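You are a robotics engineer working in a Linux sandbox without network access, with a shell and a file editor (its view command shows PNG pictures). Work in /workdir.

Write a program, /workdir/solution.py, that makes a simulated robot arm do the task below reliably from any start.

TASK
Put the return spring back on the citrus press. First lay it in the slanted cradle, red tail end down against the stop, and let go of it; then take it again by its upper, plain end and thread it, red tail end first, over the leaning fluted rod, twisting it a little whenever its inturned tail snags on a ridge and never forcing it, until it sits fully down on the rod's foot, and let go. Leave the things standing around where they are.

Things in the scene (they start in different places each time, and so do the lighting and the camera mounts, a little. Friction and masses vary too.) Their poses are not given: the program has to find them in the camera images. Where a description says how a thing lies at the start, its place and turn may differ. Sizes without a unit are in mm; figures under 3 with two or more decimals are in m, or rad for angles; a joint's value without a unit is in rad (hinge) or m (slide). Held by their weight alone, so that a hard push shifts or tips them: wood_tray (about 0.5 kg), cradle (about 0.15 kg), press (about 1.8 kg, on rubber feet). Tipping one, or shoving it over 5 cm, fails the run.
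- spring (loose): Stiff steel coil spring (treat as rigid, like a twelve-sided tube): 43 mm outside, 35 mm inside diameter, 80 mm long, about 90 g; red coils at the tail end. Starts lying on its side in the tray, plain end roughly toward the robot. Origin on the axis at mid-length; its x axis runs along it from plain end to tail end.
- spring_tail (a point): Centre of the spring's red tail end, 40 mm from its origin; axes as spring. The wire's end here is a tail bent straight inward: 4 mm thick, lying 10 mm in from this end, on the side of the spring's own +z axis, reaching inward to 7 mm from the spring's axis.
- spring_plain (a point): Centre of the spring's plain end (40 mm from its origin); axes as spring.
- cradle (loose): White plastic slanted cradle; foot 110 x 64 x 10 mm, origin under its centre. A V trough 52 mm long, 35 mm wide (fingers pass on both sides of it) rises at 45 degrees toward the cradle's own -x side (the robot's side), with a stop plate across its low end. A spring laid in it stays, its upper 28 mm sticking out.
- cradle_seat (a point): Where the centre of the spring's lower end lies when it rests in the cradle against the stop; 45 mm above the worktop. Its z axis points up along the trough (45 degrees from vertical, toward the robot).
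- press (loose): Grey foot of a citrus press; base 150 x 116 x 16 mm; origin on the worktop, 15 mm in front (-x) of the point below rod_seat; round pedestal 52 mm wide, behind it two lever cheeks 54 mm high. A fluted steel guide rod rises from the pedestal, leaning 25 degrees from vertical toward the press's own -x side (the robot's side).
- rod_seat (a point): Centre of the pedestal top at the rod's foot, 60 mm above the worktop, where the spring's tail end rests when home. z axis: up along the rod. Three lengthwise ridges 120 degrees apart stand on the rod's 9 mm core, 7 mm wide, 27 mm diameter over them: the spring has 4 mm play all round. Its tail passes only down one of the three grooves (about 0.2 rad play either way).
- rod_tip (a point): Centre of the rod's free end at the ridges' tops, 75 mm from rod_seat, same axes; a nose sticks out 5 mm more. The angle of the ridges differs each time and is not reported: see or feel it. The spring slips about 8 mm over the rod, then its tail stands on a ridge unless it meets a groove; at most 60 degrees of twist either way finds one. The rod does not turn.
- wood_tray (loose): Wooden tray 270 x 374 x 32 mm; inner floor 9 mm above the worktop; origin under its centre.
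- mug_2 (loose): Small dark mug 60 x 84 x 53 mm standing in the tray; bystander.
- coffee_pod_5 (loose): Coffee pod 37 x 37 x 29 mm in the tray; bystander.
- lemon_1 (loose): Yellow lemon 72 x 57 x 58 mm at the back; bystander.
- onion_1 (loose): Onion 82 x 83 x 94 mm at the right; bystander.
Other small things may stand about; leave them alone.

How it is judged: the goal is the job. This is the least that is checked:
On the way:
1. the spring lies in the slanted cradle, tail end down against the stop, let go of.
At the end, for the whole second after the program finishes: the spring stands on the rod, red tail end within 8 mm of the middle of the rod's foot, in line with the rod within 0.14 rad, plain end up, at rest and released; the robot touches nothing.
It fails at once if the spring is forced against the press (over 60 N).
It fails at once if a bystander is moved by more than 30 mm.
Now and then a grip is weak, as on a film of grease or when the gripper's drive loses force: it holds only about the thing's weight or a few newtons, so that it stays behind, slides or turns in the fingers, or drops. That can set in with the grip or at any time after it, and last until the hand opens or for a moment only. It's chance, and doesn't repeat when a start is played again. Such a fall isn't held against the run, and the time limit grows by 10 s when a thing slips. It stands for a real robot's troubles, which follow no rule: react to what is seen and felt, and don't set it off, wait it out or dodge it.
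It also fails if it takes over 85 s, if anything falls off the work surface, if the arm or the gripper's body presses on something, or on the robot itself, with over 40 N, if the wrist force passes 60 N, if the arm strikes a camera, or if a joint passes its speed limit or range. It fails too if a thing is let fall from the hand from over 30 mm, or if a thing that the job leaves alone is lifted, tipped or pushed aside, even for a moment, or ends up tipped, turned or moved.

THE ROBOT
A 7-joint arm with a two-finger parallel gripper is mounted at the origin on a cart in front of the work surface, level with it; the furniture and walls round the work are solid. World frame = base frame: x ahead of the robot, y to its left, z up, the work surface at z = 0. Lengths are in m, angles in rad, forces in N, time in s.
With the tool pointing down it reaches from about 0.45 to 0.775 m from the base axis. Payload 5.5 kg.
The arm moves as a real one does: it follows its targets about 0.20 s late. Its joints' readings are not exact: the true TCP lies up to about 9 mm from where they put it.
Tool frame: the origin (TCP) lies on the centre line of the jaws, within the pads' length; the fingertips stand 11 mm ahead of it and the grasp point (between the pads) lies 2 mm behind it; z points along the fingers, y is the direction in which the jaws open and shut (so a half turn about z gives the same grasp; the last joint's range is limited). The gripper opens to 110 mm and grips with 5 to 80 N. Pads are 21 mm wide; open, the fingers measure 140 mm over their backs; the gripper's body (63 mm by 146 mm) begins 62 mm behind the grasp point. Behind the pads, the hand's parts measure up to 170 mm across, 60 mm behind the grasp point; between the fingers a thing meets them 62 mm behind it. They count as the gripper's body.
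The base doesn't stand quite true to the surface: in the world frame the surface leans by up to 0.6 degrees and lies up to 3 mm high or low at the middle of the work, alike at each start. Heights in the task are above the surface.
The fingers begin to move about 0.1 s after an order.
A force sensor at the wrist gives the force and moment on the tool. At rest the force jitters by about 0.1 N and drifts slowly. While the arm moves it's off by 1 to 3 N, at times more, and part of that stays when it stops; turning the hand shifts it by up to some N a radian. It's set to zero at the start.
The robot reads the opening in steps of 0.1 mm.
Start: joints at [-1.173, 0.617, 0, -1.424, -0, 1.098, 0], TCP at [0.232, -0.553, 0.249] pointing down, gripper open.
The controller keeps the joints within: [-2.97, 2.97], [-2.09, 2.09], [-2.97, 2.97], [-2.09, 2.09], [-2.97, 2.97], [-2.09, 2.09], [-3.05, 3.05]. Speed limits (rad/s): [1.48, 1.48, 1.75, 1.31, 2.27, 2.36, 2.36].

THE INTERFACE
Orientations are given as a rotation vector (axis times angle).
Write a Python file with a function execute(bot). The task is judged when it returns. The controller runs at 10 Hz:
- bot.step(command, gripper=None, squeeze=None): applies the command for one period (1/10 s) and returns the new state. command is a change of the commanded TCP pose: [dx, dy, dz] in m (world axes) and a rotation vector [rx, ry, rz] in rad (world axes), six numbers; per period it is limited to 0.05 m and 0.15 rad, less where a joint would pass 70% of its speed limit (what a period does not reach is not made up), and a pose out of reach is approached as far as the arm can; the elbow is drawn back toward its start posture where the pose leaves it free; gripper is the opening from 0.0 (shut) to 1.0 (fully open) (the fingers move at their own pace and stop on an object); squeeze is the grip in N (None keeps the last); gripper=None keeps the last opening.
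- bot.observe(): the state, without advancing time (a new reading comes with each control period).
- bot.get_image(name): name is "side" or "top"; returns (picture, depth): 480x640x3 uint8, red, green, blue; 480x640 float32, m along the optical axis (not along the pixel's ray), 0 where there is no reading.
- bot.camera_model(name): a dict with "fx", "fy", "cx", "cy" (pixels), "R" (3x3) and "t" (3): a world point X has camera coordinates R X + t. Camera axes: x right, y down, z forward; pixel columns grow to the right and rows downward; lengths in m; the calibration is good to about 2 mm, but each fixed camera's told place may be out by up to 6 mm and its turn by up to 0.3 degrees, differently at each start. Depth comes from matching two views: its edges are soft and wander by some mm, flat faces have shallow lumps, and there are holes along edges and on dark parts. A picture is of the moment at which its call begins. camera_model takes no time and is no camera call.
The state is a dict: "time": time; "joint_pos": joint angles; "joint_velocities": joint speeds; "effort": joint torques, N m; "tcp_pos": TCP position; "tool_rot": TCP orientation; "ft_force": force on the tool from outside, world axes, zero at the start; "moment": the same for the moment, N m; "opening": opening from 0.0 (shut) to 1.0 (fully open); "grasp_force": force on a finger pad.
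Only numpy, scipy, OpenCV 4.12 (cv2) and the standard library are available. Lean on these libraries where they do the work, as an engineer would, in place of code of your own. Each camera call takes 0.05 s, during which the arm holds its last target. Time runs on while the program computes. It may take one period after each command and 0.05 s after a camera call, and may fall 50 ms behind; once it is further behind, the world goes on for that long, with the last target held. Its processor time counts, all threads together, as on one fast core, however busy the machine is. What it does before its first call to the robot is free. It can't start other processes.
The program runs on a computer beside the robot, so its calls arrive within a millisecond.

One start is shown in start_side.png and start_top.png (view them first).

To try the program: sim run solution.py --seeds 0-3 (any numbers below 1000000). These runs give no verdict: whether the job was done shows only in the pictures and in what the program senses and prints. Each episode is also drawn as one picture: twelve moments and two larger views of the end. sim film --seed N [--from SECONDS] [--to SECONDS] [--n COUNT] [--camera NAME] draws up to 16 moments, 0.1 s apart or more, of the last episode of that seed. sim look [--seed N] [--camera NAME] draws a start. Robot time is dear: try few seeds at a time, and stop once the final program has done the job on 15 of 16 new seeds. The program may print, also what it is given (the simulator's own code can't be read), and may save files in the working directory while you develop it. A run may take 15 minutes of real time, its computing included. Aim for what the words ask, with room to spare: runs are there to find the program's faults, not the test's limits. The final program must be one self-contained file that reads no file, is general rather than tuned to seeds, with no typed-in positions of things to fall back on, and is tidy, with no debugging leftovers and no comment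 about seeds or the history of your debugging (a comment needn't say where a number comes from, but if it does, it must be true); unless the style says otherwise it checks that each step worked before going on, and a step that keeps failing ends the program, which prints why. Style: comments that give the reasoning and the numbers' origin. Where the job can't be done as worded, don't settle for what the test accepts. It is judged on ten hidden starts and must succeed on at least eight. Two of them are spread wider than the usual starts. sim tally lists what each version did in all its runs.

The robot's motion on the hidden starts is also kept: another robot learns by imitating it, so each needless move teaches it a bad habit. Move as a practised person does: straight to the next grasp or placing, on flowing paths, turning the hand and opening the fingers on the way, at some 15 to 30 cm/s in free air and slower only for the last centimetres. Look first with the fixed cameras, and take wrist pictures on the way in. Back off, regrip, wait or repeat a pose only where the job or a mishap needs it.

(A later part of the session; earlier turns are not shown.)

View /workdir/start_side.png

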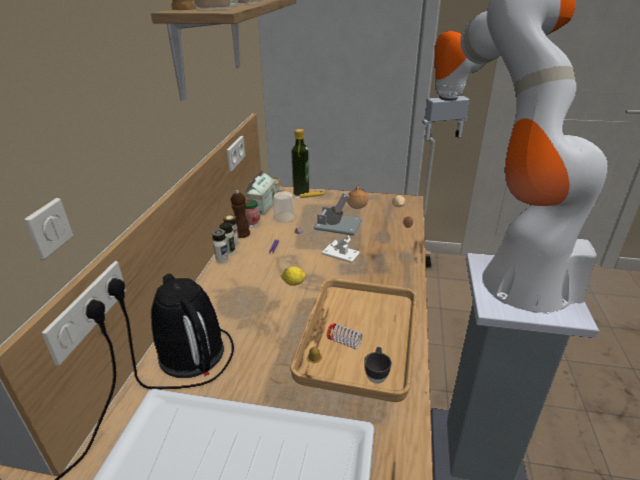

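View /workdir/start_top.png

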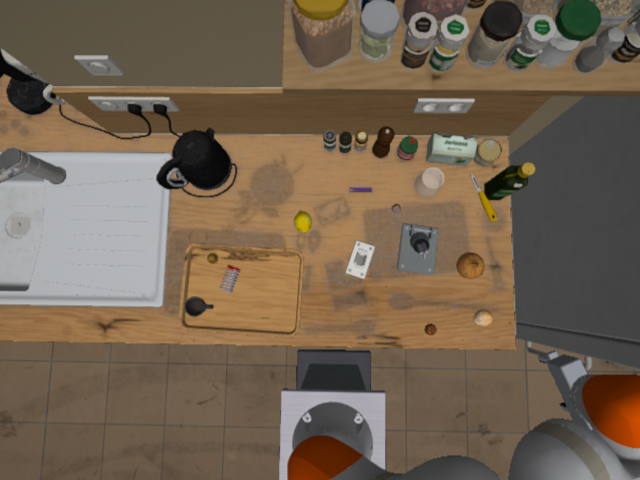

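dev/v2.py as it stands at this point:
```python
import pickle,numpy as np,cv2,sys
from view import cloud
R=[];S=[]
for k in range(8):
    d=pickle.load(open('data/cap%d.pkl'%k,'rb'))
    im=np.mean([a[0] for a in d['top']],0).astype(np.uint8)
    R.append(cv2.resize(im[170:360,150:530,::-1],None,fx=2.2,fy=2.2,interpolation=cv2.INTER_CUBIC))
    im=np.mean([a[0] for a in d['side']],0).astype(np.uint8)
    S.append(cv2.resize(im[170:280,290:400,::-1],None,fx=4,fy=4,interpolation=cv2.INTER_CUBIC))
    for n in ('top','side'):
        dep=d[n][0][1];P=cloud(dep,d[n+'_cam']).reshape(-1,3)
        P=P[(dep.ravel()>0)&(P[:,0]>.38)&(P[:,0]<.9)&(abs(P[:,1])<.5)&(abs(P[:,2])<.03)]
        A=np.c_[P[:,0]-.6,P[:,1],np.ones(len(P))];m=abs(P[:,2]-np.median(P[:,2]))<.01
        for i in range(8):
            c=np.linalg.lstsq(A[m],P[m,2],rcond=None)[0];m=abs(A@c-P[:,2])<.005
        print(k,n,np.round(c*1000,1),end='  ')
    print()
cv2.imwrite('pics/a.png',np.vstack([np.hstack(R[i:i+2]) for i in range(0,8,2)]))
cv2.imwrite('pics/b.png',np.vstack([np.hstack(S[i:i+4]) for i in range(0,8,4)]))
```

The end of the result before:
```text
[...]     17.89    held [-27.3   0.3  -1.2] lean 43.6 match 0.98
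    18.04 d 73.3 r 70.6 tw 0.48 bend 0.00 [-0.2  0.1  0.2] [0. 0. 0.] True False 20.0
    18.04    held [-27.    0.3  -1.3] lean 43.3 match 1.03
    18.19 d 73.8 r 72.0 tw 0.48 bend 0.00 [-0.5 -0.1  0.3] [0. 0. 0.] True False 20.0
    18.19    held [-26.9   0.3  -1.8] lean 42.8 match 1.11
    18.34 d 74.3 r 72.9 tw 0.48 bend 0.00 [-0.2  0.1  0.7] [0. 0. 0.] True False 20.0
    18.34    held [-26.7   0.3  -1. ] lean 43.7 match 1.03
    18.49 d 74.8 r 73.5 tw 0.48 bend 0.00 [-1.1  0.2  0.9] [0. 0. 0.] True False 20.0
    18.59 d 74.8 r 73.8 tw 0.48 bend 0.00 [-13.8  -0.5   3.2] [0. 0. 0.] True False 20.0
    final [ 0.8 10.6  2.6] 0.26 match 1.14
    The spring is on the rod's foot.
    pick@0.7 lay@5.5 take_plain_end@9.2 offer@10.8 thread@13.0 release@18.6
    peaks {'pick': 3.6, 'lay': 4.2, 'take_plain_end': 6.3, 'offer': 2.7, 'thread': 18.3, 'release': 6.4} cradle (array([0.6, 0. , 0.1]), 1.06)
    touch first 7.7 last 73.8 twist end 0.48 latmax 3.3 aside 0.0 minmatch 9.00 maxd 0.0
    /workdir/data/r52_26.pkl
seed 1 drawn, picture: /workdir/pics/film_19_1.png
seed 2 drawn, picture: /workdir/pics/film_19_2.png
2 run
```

```bash
cd /workdir; cat > dev/lg.py <<'E'
import pickle,sys,numpy as np,cv2
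np.set_printoptions(precision=1,suppress=True,linewidth=170)
D=pickle.load(open('data/%s.pkl'%sys.argv[1],'rb')); rs=[float(x) for x in sys.argv[2:]]
p=None
for l in D['log']:
    if any(a<=l['time']<=b for a,b in zip(rs[::2],rs[1::2])):
        print('%.2f'%l['time'],l['ph'][:6],l['tcp_pos']*1e3,'v %.0f'%(np.linalg.norm(l['tcp_pos']-p['tcp_pos'])/(l['time']-p['time'])*1e3 if p else 0),l['ft_force'],'gap %.1f gf %.1f'%(l['opening']*110,l['grasp_force']),l['joint_pos'])
    p=l
V=[v for v in D['views']]; V=[V[i] for i in np.unique(np.linspace(0,len(V)-1,32).astype(int))]; I=[]
for n,t,im,uv in V:
    c=cv2.resize(cv2.getRectSubPix(im,(70,70),(float(uv[0]),float(uv[1]))),None,fx=3,fy=3,interpolation=cv2.INTER_CUBIC)[...,::-1].copy(); cv2.putText(c,'%.1f'%t,(2,15),0,.55,(0,255,255)); I.append(c)
I+=[I[0]*0]*(-len(I)%8); cv2.imwrite('pics/a.png',np.vstack([np.hstack(I[i:i+8]) for i in range(0,len(I),8)]))
E
python3 dev/lg.py r52_26 0 13.1 18.4 22; python3 dev/lg.py r61_5 4.3 5.3 10.4 11.4;python3 dev/lg.py r52_26
```

View /workdir/pics/a.png

```text
0.75 pick [ 232.7 -553.   248.5] v 0 [-0.6 -0.7  0. ] gap 110.0 gf 0.0 [-1.2  0.6  0.  -1.4 -0.   1.1  0. ]
0.85 pick [ 235.6 -551.2  247.9] v 34 [-1.3 -1.1  0.3] gap 84.2 gf 0.0 [-1.2  0.6  0.  -1.4 -0.   1.1  0. ]
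0.95 pick [ 243.3 -546.3  246.5] v 93 [-1.7 -1.3  0.6] gap 70.0 gf 0.0 [-1.2  0.6  0.  -1.4 -0.   1.1  0. ]
1.05 pick [ 256.9 -537.8  244.1] v 162 [-1.5 -1.9  0.7] gap 68.2 gf 0.0 [-1.1  0.6  0.  -1.4 -0.   1.1  0. ]
1.15 pick [ 276.1 -525.3  240.6] v 232 [-1.1 -1.8  2.2] gap 68.0 gf 0.0 [-1.1  0.6  0.  -1.5 -0.   1.1  0. ]
1.25 pick [ 298.7 -510.3  236.5] v 274 [-0.5 -1.4 -1. ] gap 68.0 gf 0.0 [-1.1  0.6  0.  -1.5 -0.   1.   0. ]
1.35 pick [ 322.2 -493.9  232.2] v 291 [-1.9 -0.9 -2.2] gap 68.0 gf 0.0 [-1.   0.6  0.  -1.5 -0.   1.   0.1]
1.45 pick [ 346.  -476.7  227.7] v 297 [ 0.4  0.5 -2.4] gap 68.0 gf 0.0 [-1.   0.6  0.1 -1.5 -0.   1.   0.1]
1.55 pick [ 369.5 -458.8  223.2] v 299 [ 0.6  0.7 -1.5] gap 68.0 gf 0.0 [-0.9  0.6  0.1 -1.5 -0.   1.   0.1]
1.65 pick [ 392.6 -440.3  218.7] v 299 [-0.3  0.1 -0.3] gap 68.0 gf 0.0 [-0.9  0.6  0.1 -1.5 -0.1  1.   0.1]
1.75 pick [ 415.2 -421.2  214.2] v 300 [ 0.  -1.5 -0.5] gap 68.0 gf 0.0 [-0.8  0.6  0.1 -1.5 -0.1  0.9  0.2]
1.85 pick [ 437.2 -401.3  209.7] v 300 [ 0.7  0.  -0.9] gap 68.0 gf 0.0 [-0.8  0.6  0.1 -1.6 -0.1  0.9  0.2]
1.95 pick [ 458.3 -380.4  205.1] v 300 [-2.3 -0.1  0.1] gap 68.0 gf 0.0 [-0.8  0.6  0.1 -1.6 -0.1  0.9  0.2]
2.05 pick [ 478.3 -358.5  200.6] v 300 [ 0.8 -1.3  0.4] gap 68.0 gf 0.0 [-0.7  0.6  0.1 -1.6 -0.1  0.9  0.2]
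2.15 pick [ 496.9 -335.4  196.2] v 300 [-0.  -0.5 -0.6] gap 68.0 gf 0.0 [-0.7  0.6  0.1 -1.6 -0.1  0.8  0.3]
2.25 pick [ 514.  -311.2  191.7] v 300 [-1.1 -1.3  0.5] gap 68.0 gf 0.0 [-0.6  0.6  0.1 -1.6 -0.1  0.8  0.3]
2.35 pick [ 529.7 -286.1  187.3] v 299 [0.5 1.  0.4] gap 68.0 gf 0.0 [-0.5  0.6  0.1 -1.6 -0.1  0.8  0.3]
2.45 pick [ 544.2 -260.1  182.8] v 301 [-0.7 -0.4 -0.2] gap 68.0 gf 0.0 [-0.5  0.6  0.1 -1.6 -0.1  0.8  0.4]
2.55 pick [ 557.2 -233.4  178.3] v 300 [-1.2 -0.7  1.4] gap 68.0 gf 0.0 [-0.4  0.6  0.1 -1.6 -0.2  0.7  0.4]
2.65 pick [ 568.9 -206.2  173.9] v 300 [ 0.3  0.4 -1.1] gap 68.0 gf 0.0 [-0.4  0.6  0.1 -1.6 -0.2  0.7  0.4]
2.75 pick [ 579.3 -178.4  169.4] v 300 [-0.   1.2 -2. ] gap 68.0 gf 0.0 [-0.3  0.6  0.1 -1.6 -0.2  0.7  0.5]
2.85 pick [ 588.3 -150.1  165. ] v 300 [-1.   0.9 -0.2] gap 68.0 gf 0.0 [-0.3  0.7  0.1 -1.6 -0.2  0.7  0.5]
2.95 pick [ 595.9 -121.4  160.6] v 300 [ 0.  -0.6  0.5] gap 68.0 gf 0.0 [-0.2  0.7  0.1 -1.6 -0.2  0.7  0.5]
3.05 pick [602.1 -92.4 156.2] v 300 [ 0.6 -2.1  0.4] gap 68.0 gf 0.0 [-0.2  0.7  0.1 -1.7 -0.2  0.6  0.6]
3.15 pick [606.9 -63.1 151.8] v 300 [ 1.2 -0.8  1.2] gap 68.0 gf 0.0 [-0.1  0.7  0.  -1.7 -0.2  0.6  0.6]
3.25 pick [610.3 -33.6 147.4] v 300 [-1.  -0.2  0.2] gap 68.0 gf 0.0 [-0.   0.7  0.  -1.7 -0.2  0.6  0.6]
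3.35 pick [612.2  -4.  143. ] v 300 [ 1.6 -1.4  1.4] gap 68.0 gf 0.0 [ 0.   0.7  0.  -1.7 -0.3  0.6  0.7]
3.45 pick [612.7  25.7 138.6] v 300 [-0.   1.5  0.6] gap 68.0 gf 0.0 [ 0.1  0.7  0.  -1.7 -0.3  0.6  0.7]
3.55 pick [611.7  55.4 134.2] v 300 [ 1.6  0.9 -0. ] gap 68.0 gf 0.0 [ 0.2  0.7 -0.  -1.7 -0.3  0.5  0.8]
3.65 pick [609.3  85.  129.8] v 300 [ 0.7 -1.7  0.2] gap 68.0 gf 0.0 [ 0.2  0.7 -0.  -1.7 -0.3  0.5  0.8]
3.75 pick [605.4 114.4 125.5] v 300 [-0.2  0.5  1.1] gap 68.0 gf 0.0 [ 0.3  0.7 -0.  -1.7 -0.3  0.5  0.8]
3.85 pick [600.6 143.7 121. ] v 300 [-1.3  0.2  2.9] gap 68.0 gf 0.0 [ 0.3  0.7 -0.  -1.7 -0.3  0.5  0.9]
4.00 pick [593.3 182.8 114.4] v 269 [0.8 1.9 0.1] gap 68.0 gf 0.0 [ 0.4  0.7 -0.1 -1.7 -0.3  0.5  0.9]
4.15 pick [587.7 213.5 107.8] v 212 [-1.5  0.6  1.3] gap 68.0 gf 0.0 [ 0.5  0.8 -0.1 -1.7 -0.3  0.5  0.9]
4.25 pick [584.1 231.2 101. ] v 193 [-0.2  1.5  2. ] gap 68.0 gf 0.0 [ 0.5  0.8 -0.1 -1.7 -0.3  0.5  0.9]
4.40 pick [581.8 250.2  84.1] v 170 [-2.3  1.7  0.3] gap 68.0 gf 0.0 [ 0.6  0.8 -0.1 -1.6 -0.3  0.4  1. ]
4.55 pick [584.5 254.5  66.6] v 121 [-0.6  1.1 -0.3] gap 68.0 gf 0.0 [ 0.6  0.9 -0.1 -1.6 -0.3  0.4  1. ]
4.65 pick [587.2 254.3  56.3] v 106 [-0.  -0.3  0.9] gap 68.0 gf 0.0 [ 0.6  0.9 -0.1 -1.6 -0.3  0.4  1. ]
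4.75 pick [589.9 253.2  46.8] v 100 [ 0.7  0.1 -0.1] gap 68.0 gf 0.0 [ 0.6  0.9 -0.1 -1.6 -0.3  0.4  1. ]
4.85 pick [592.2 252.2  39.1] v 81 [ 0.2  0.9 -0.9] gap 68.0 gf 0.0 [ 0.6  0.9 -0.1 -1.6 -0.3  0.4  1. ]
4.95 pick [593.9 251.4  33.4] v 60 [-0.1  0.1 -0.8] gap 68.0 gf 0.0 [ 0.6  0.9 -0.1 -1.6 -0.3  0.4  1. ]
5.05 pick [595.1 250.9  29.5] v 41 [-0.5  0.3 -0.5] gap 68.0 gf 0.0 [ 0.6  0.9 -0.1 -1.6 -0.3  0.4  1. ]
5.15 pick [595.9 250.5  27. ] v 26 [-0.3 -0.3 -0.4] gap 68.0 gf 0.0 [ 0.6  0.9 -0.1 -1.6 -0.3  0.4  1. ]
5.25 pick [596.3 250.2  25.7] v 14 [0.1 0.3 0.2] gap 68.0 gf 0.0 [ 0.6  0.9 -0.1 -1.6 -0.3  0.4  1. ]
5.35 pick [596.4 250.1  25.1] v 6 [-0.2  0.2  0.1] gap 68.0 gf 0.0 [ 0.6  0.9 -0.1 -1.6 -0.3  0.4  1. ]
5.45 pick [596.5 250.   24.9] v 2 [-1.1  1.1  1. ] gap 42.7 gf 14.4 [ 0.6  0.9 -0.1 -1.6 -0.3  0.4  1. ]
5.55 pick [596.5 250.   24.9] v 1 [-1.3 -0.1  3.4] gap 42.7 gf 20.0 [ 0.6  0.9 -0.1 -1.6 -0.3  0.4  1. ]
5.65 lay [596.5 250.   25.1] v 2 [-0.4  0.4 -1.9] gap 42.7 gf 20.0 [ 0.6  0.9 -0.2 -1.6 -0.3  0.4  1. ]
5.75 lay [596.4 249.6  28.6] v 35 [ 0.4 -0.  -2.5] gap 42.7 gf 20.0 [ 0.6  0.9 -0.2 -1.6 -0.3  0.4  0.9]
5.85 lay [596.6 248.4  37.9] v 94 [-1.1  0.3 -2.3] gap 42.7 gf 20.0 [ 0.6  0.9 -0.1 -1.6 -0.3  0.4  0.9]
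5.95 lay [597.6 243.4  53. ] v 159 [-1.6  2.  -2.8] gap 42.7 gf 20.0 [ 0.6  0.9 -0.1 -1.6 -0.3  0.4  0.9]
6.05 lay [600.  231.3  71.6] v 223 [-2.4  2.8  1.5] gap 42.7 gf 20.0 [ 0.5  0.9 -0.1 -1.6 -0.3  0.4  0.9]
6.15 lay [603.6 212.   89.2] v 264 [-1.   3.3 -0.3] gap 42.7 gf 20.0 [ 0.5  0.8 -0.1 -1.6 -0.2  0.5  0.8]
6.25 lay [607.8 187.8 103.4] v 283 [-0.9 -0.8  0.7] gap 42.7 gf 20.0 [ 0.4  0.8 -0.  -1.6 -0.2  0.5  0.7]
6.35 lay [611.7 161.  114.6] v 293 [-0.2  4.2 -0.1] gap 42.7 gf 20.0 [ 0.3  0.8 -0.  -1.6 -0.2  0.6  0.7]
6.45 lay [614.9 132.9 123.6] v 297 [2.1 0.5 0.9] gap 42.7 gf 20.0 [ 0.2  0.8  0.  -1.6 -0.2  0.7  0.6]
6.55 lay [616.9 104.  130.8] v 298 [ 2.1  0.3 -1.1] gap 42.7 gf 20.0 [ 0.2  0.8  0.1 -1.5 -0.2  0.7  0.5]
6.65 lay [617.6  74.6 136.3] v 299 [-0.7 -1.2 -3.1] gap 42.7 gf 20.0 [ 0.1  0.8  0.1 -1.5 -0.1  0.8  0.4]
6.75 lay [617.   45.  140.3] v 299 [ 2.6  1.3 -0.8] gap 42.7 gf 20.0 [ 0.   0.8  0.1 -1.5 -0.1  0.8  0.3]
6.85 lay [614.9  15.4 143.4] v 299 [1.6 0.3 0.3] gap 42.7 gf 20.0 [-0.   0.8  0.1 -1.4 -0.1  0.9  0.3]
6.95 lay [611.3 -14.2 146.2] v 299 [ 1.1  0.3 -0.1] gap 42.7 gf 20.0 [-0.1  0.8  0.1 -1.4 -0.1  1.   0.2]
7.05 lay [606.4 -43.6 148.8] v 299 [ 0.6  2.  -0.8] gap 42.7 gf 20.0 [-0.1  0.8  0.1 -1.4 -0.1  1.   0.2]
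7.15 lay [600.  -72.7 151.3] v 299 [ 3.2 -0.3  0.7] gap 42.7 gf 20.0 [-0.2  0.8  0.1 -1.3 -0.1  1.1  0.1]
7.25 lay [ 592.1 -101.5  153.3] v 299 [ 0.1 -0.7  1. ] gap 42.7 gf 20.0 [-0.2  0.8  0.1 -1.3 -0.1  1.2  0. ]
7.35 lay [ 582.9 -130.   153.8] v 299 [-1.7  0.5 -0.7] gap 42.7 gf 20.0 [-0.3  0.9  0.1 -1.3 -0.1  1.2  0. ]
7.45 lay [ 572.2 -157.9  152.6] v 299 [ 1.1 -1.2  0.2] gap 42.8 gf 7.9 [-0.3  0.9  0.1 -1.2 -0.1  1.3 -0. ]
7.55 lay [ 560.2 -185.   149.5] v 298 [ 1.8 -0.3  0.1] gap 42.7 gf 20.0 [-0.3  0.9  0.1 -1.2 -0.1  1.3 -0.1]
7.65 lay [ 547.5 -210.7  144.6] v 291 [ 0.1 -1.4  0.2] gap 42.7 gf 20.0 [-0.4  0.9  0.  -1.2 -0.1  1.4 -0.1]
7.80 lay [ 530.8 -241.9  135.7] v 243 [-1.3 -0.8  0.7] gap 42.7 gf 20.0 [-0.4  1.   0.  -1.2 -0.1  1.4 -0.2]
7.95 lay [ 520.  -261.3  125.4] v 163 [-1.7 -2.1 -0.4] gap 42.7 gf 20.0 [-0.4  1.   0.  -1.1 -0.1  1.4 -0.2]
8.05 lay [ 516.4 -267.2  116.3] v 114 [-0.3 -0.2  0.2] gap 42.7 gf 20.0 [-0.4  1.   0.  -1.1 -0.1  1.4 -0.2]
8.20 lay [ 513.8 -269.9  101.9] v 99 [ 0.  -0.5 -0.9] gap 42.7 gf 20.0 [-0.4  1.  -0.  -1.1 -0.1  1.4 -0.2]
8.35 lay [ 512.9 -270.3   92.2] v 65 [ 0.1  0.3 -1.2] gap 42.7 gf 20.0 [-0.4  1.  -0.  -1.1 -0.1  1.4 -0.2]
8.45 lay [ 512.6 -270.2   87.4] v 49 [ 1.  -0.8 -1.4] gap 42.7 gf 20.0 [-0.4  1.  -0.  -1.2 -0.1  1.4 -0.2]
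8.55 lay [ 512.3 -269.9   83.1] v 43 [ 0.6  0.5 -1.4] gap 42.7 gf 20.0 [-0.4  1.  -0.  -1.2 -0.1  1.3 -0.2]
8.65 lay [ 512.1 -269.6   79.7] v 34 [ 0.2 -0.1 -1.1] gap 42.7 gf 20.0 [-0.4  1.  -0.  -1.2 -0.1  1.3 -0.2]
8.75 lay [ 512.  -269.4   77.1] v 26 [ 0.6  0.2 -1.7] gap 42.7 gf 20.0 [-0.4  1.1 -0.  -1.2 -0.1  1.3 -0.2]
8.85 lay [ 511.9 -269.3   75.3] v 18 [-0.1  0.  -0.8] gap 42.7 gf 20.0 [-0.4  1.1 -0.  -1.2 -0.1  1.3 -0.2]
8.95 lay [ 511.9 -269.2   74.2] v 12 [-0.1  0.1 -1.2] gap 42.7 gf 20.0 [-0.4  1.1 -0.  -1.2 -0.1  1.3 -0.2]
9.05 lay [ 511.8 -269.1   73.4] v 7 [ 0.1 -0.  -0.9] gap 42.7 gf 20.0 [-0.4  1.1 -0.  -1.2 -0.1  1.3 -0.2]
9.15 lay [ 511.8 -269.    73.1] v 3 [ 0.2 -0.1 -1. ] gap 42.7 gf 20.0 [-0.4  1.1 -0.  -1.2 -0.1  1.3 -0.2]
9.25 lay [ 511.8 -269.    73. ] v 1 [ 0.1  0.2 -0.1] gap 62.3 gf 0.0 [-0.4  1.1 -0.  -1.2 -0.1  1.3 -0.2]
9.35 take_p [ 511.8 -269.    73. ] v 1 [0.6 0.2 0. ] gap 67.3 gf 0.0 [-0.4  1.1 -0.  -1.2 -0.1  1.3 -0.2]
9.45 take_p [ 511.4 -269.    73.1] v 3 [ 0.7  0.  -0.1] gap 67.9 gf 0.0 [-0.4  1.  -0.  -1.2 -0.1  1.3 -0.2]
9.55 take_p [ 510.8 -268.7   73.5] v 8 [ 1.  -0.1 -0.7] gap 68.0 gf 0.0 [-0.4  1.  -0.  -1.2 -0.1  1.3 -0.2]
9.65 take_p [ 509.5 -268.5   74.2] v 15 [ 1.5 -0.8  0.1] gap 68.0 gf 0.0 [-0.4  1.  -0.  -1.2 -0.1  1.2 -0.2]
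9.80 take_p [ 506.9 -268.    75.9] v 21 [ 0.6 -0.6 -0.3] gap 68.0 gf 0.0 [-0.4  1.  -0.  -1.3 -0.1  1.1 -0.2]
9.95 take_p [ 504.3 -267.4   77.5] v 21 [ 0.4 -0.6 -0.2] gap 68.0 gf 0.0 [-0.5  0.9 -0.  -1.4 -0.1  1.1 -0.2]
10.05 take_p [ 502.3 -266.9   78.4] v 22 [0.5 0.3 1. ] gap 68.0 gf 0.0 [-0.5  0.9 -0.  -1.4 -0.1  1.  -0.2]
10.15 take_p [ 499.9 -266.4   79.6] v 27 [-0.3  0.2 -0.3] gap 68.0 gf 0.0 [-0.5  0.9  0.  -1.5 -0.   0.9 -0.2]
10.25 take_p [ 497.6 -265.9   80.7] v 26 [-0.3 -1.   0.4] gap 68.0 gf 0.0 [-0.5  0.8  0.  -1.5 -0.   0.9 -0.2]
10.35 take_p [ 495.8 -265.4   81.7] v 21 [-0.4  0.1 -0. ] gap 68.0 gf 0.0 [-0.5  0.8  0.  -1.6 -0.   0.8 -0.2]
10.45 take_p [ 494.7 -265.2   82.2] v 13 [-0.5  0.2  0. ] gap 68.0 gf 0.0 [-0.5  0.8  0.  -1.6 -0.   0.8 -0.2]
10.55 take_p [ 494.2 -265.    82.5] v 6 [-0.1  0.3 -0.2] gap 68.0 gf 0.0 [-0.5  0.8  0.  -1.6 -0.   0.8 -0.3]
10.65 take_p [ 493.9 -265.    82.6] v 2 [-2.   4.8  3.5] gap 42.7 gf 13.3 [-0.5  0.8  0.  -1.6 -0.   0.8 -0.3]
10.75 take_p [ 493.9 -264.9   82.6] v 1 [ 0.5  0.1 -0.8] gap 42.7 gf 20.0 [-0.5  0.8  0.  -1.6 -0.   0.8 -0.3]
10.85 offer [ 493.8 -264.9   82.9] v 3 [ 0.  -0.1 -1.7] gap 42.7 gf 14.2 [-0.5  0.8  0.  -1.6 -0.   0.8 -0.3]
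10.95 offer [ 493.7 -264.8   86.5] v 37 [ 0.4 -0.3 -2.4] gap 42.8 gf 10.2 [-0.5  0.8  0.  -1.6 -0.   0.8 -0.3]
11.05 offer [ 493.7 -264.3   96.3] v 98 [-0.6  1.  -1. ] gap 42.7 gf 20.0 [-0.5  0.8  0.  -1.6 -0.   0.8 -0.3]
11.15 offer [ 493.4 -262.7  112. ] v 157 [-1.   0.8 -2. ] gap 42.7 gf 20.0 [-0.5  0.8  0.  -1.6 -0.   0.8 -0.3]
11.25 offer [ 492.7 -257.8  132.1] v 207 [-1.  -1.5 -0.8] gap 42.7 gf 20.0 [-0.5  0.7  0.  -1.6  0.   0.9 -0.2]
11.35 offer [ 490.7 -246.9  152.5] v 233 [-1.6 -1.6 -1.4] gap 42.7 gf 20.0 [-0.5  0.7  0.  -1.5  0.   1.  -0.2]
11.45 offer [ 487.5 -230.4  170.4] v 245 [1.3 0.  2. ] gap 42.7 gf 20.0 [-0.5  0.7  0.  -1.5  0.1  1.1 -0.2]
11.55 offer [ 482.8 -210.5  185.2] v 253 [ 1.2 -0.6  0.7] gap 42.7 gf 20.0 [-0.5  0.7  0.1 -1.5  0.1  1.2 -0.1]
11.65 offer [ 477.  -189.4  197.9] v 253 [ 0.7 -0.6 -1.2] gap 42.7 gf 20.0 [-0.5  0.7  0.1 -1.5  0.2  1.3 -0.1]
11.75 offer [ 470.4 -168.5  207.9] v 241 [1.2 0.8 1.1] gap 42.7 gf 20.0 [-0.5  0.7  0.1 -1.5  0.2  1.3 -0.1]
11.90 offer [ 461.2 -142.4  214.9] v 190 [-1.   0.2  1.7] gap 42.7 gf 20.0 [-0.5  0.7  0.1 -1.5  0.3  1.4 -0. ]
12.12 offer [ 456.8 -123.7  210.8] v 91 [ 0.   0.5 -1.1] gap 42.7 gf 20.0 [-0.5  0.7  0.1 -1.5  0.3  1.4 -0. ]
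12.27 offer [ 458.9 -120.4  204.1] v 52 [ 0.5 -0.9 -0.6] gap 42.7 gf 20.0 [-0.6  0.7  0.1 -1.6  0.3  1.4 -0. ]
12.49 offer [ 462.8 -118.8  195. ] v 44 [ 0.1 -0.9 -0.8] gap 42.7 gf 20.0 [-0.6  0.7  0.1 -1.6  0.3  1.3 -0. ]
12.59 offer [ 464.3 -118.5  192. ] v 34 [-0.2 -0.6 -1.4] gap 42.7 gf 20.0 [-0.6  0.7  0.1 -1.6  0.3  1.3 -0. ]
12.69 offer [ 466.  -118.2  188.7] v 37 [ 0.1 -0.4 -0.4] gap 42.7 gf 20.0 [-0.6  0.7  0.1 -1.6  0.3  1.3 -0. ]
12.79 offer [ 467.4 -117.9  185.9] v 31 [ 0.4  0.6 -0.7] gap 42.7 gf 20.0 [-0.6  0.7  0.1 -1.6  0.3  1.3 -0. ]
12.89 offer [ 468.4 -117.7  184. ] v 22 [-0.2  0.7 -1.1] gap 42.7 gf 20.0 [-0.6  0.7  0.1 -1.6  0.3  1.3 -0. ]
12.99 offer [ 469.  -117.6  182.9] v 13 [ 0.2 -0.1 -0.9] gap 42.7 gf 20.0 [-0.6  0.7  0.1 -1.6  0.3  1.3 -0. ]
13.09 thread [ 469.4 -117.5  182.3] v 7 [ 0.1  0.2 -0.8] gap 42.7 gf 20.0 [-0.6  0.7  0.1 -1.6  0.3  1.3 -0. ]
18.49 thread [ 501.3 -111.7  112.3] v 2 [-2.6 -1.  12.9] gap 42.7 gf 20.0 [-0.4  0.9  0.1 -1.5  0.1  1.2 -0.1]
18.59 thread [ 501.3 -111.7  112.2] v 1 [-3.8 -1.6 17.9] gap 42.7 gf 20.0 [-0.4  0.9  0.1 -1.5  0.1  1.2 -0.1]
18.69 releas [ 501.2 -111.7  112.4] v 2 [-1.3 -0.3  6.3] gap 42.7 gf 20.0 [-0.4  0.9  0.1 -1.5  0.1  1.2 -0.1]
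18.79 releas [ 501.1 -111.7  112.5] v 1 [0.  0.5 0.3] gap 62.3 gf 0.0 [-0.4  0.9  0.1 -1.5  0.1  1.2 -0.1]
18.89 releas [ 500.9 -111.7  112.9] v 5 [ 0.6  0.4 -1. ] gap 67.3 gf 0.0 [-0.4  0.9  0.1 -1.5  0.1  1.2 -0.1]
18.99 releas [ 499.3 -112.   116.1] v 36 [ 1.3  1.  -2.2] gap 67.9 gf 0.0 [-0.4  0.9  0.1 -1.5  0.1  1.2 -0.1]
19.09 releas [ 495.6 -112.7  124.5] v 92 [ 0.5 -0.8 -2.7] gap 68.0 gf 0.0 [-0.4  0.8  0.1 -1.5  0.1  1.2 -0.1]
19.19 releas [ 490.  -113.9  137. ] v 138 [-0.1 -0.3 -0.3] gap 68.0 gf 0.0 [-0.4  0.8  0.1 -1.5  0.1  1.2 -0.1]
19.29 releas [ 483.6 -115.2  151.4] v 158 [-0.  -0.6  0.4] gap 68.0 gf 0.0 [-0.4  0.8  0.1 -1.5  0.1  1.2 -0.1]
19.39 releas [ 478.1 -116.3  163.6] v 134 [-0.5  0.5  0.2] gap 68.0 gf 0.0 [-0.4  0.7  0.1 -1.5  0.1  1.3 -0.1]
19.49 releas [ 474.6 -117.   170.9] v 82 [-0.3 -0.3  0.5] gap 68.0 gf 0.0 [-0.4  0.7  0.1 -1.5  0.1  1.3 -0.1]
4.35 pick [473.8 133.3  32.3] v 68 [0.6 1.  0.2] gap 68.0 gf 0.0 [ 0.1  0.8  0.2 -2.  -0.3  0.3  0. ]
4.45 pick [474.4 133.2  27.4] v 49 [-0.1  1.2  0.1] gap 68.0 gf 0.0 [ 0.1  0.8  0.2 -2.  -0.3  0.3  0. ]
4.55 pick [474.9 133.   24.3] v 32 [0.9 1.3 0.3] gap 68.0 gf 0.0 [ 0.1  0.8  0.2 -1.9 -0.3  0.3  0. ]
4.65 pick [475.3 132.9  22.4] v 19 [0.5 0.8 0.2] gap 68.0 gf 0.0 [ 0.1  0.8  0.2 -1.9 -0.3  0.3  0. ]
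4.75 pick [475.4 132.8  21.5] v 9 [0.2 1.5 0.2] gap 68.0 gf 0.0 [ 0.1  0.8  0.2 -1.9 -0.3  0.3  0. ]
4.85 pick [475.5 132.7  21.2] v 3 [ 0.4 -0.1  1.3] gap 42.7 gf 13.1 [ 0.1  0.8  0.2 -1.9 -0.3  0.3  0. ]
4.95 pick [475.6 132.7  21.2] v 1 [-1.8  0.8  8.2] gap 42.7 gf 20.0 [ 0.1  0.8  0.2 -1.9 -0.3  0.3  0. ]
5.05 lay [475.6 132.6  21.4] v 3 [-0.3  1.3 -1.5] gap 42.7 gf 20.0 [ 0.1  0.8  0.2 -1.9 -0.3  0.3  0. ]
5.15 lay [475.5 132.6  24.9] v 35 [ 0.1  1.  -1.7] gap 42.7 gf 20.0 [ 0.1  0.8  0.2 -1.9 -0.3  0.3  0. ]
5.25 lay [476.  132.1  34. ] v 91 [-0.8  2.2 -3.8] gap 42.7 gf 20.0 [ 0.1  0.8  0.2 -1.9 -0.3  0.3  0. ]
10.45 take_p [605.5 -71.5  78.2] v 18 [0.1 1.  1.4] gap 68.0 gf 0.0 [-0.1  0.9  0.  -1.4 -0.   0.8 -0.3]
10.55 take_p [604.4 -71.7  79.5] v 18 [-0.3  0.1 -0.5] gap 68.0 gf 0.0 [-0.1  0.9  0.  -1.5 -0.   0.8 -0.3]
10.65 take_p [603.4 -72.   80.6] v 15 [-0.1  0.7 -0.3] gap 68.0 gf 0.0 [-0.2  0.8  0.  -1.5 -0.   0.7 -0.4]
10.75 take_p [602.7 -72.1  81.3] v 10 [-0.2  1.1 -0.3] gap 68.0 gf 0.0 [-0.2  0.8  0.1 -1.6 -0.   0.7 -0.4]
10.85 take_p [602.4 -72.2  81.7] v 5 [-0.2  1.5  0.4] gap 68.0 gf 0.0 [-0.2  0.8  0.1 -1.6  0.   0.6 -0.4]
10.95 take_p [602.4 -72.2  81.9] v 2 [-2.4  4.3  5.2] gap 42.7 gf 13.8 [-0.2  0.8  0.1 -1.6  0.   0.6 -0.4]
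11.05 take_p [602.3 -72.2  81.9] v 1 [ 0.3  1.2 -0.6] gap 42.7 gf 20.0 [-0.2  0.8  0.1 -1.6  0.   0.6 -0.4]
11.15 offer [602.2 -72.2  82.2] v 3 [ 0.5  1.1 -1.9] gap 42.7 gf 20.0 [-0.2  0.8  0.1 -1.6  0.   0.6 -0.4]
11.25 offer [602.1 -72.3  85.9] v 37 [ 0.9  1.5 -2. ] gap 42.7 gf 20.0 [-0.2  0.8  0.1 -1.6  0.   0.6 -0.4]
11.35 offer [601.6 -72.8  96. ] v 101 [ 0.6  3.2 -2.1] gap 42.7 gf 20.0 [-0.2  0.8  0.1 -1.6  0.   0.7 -0.4]
```

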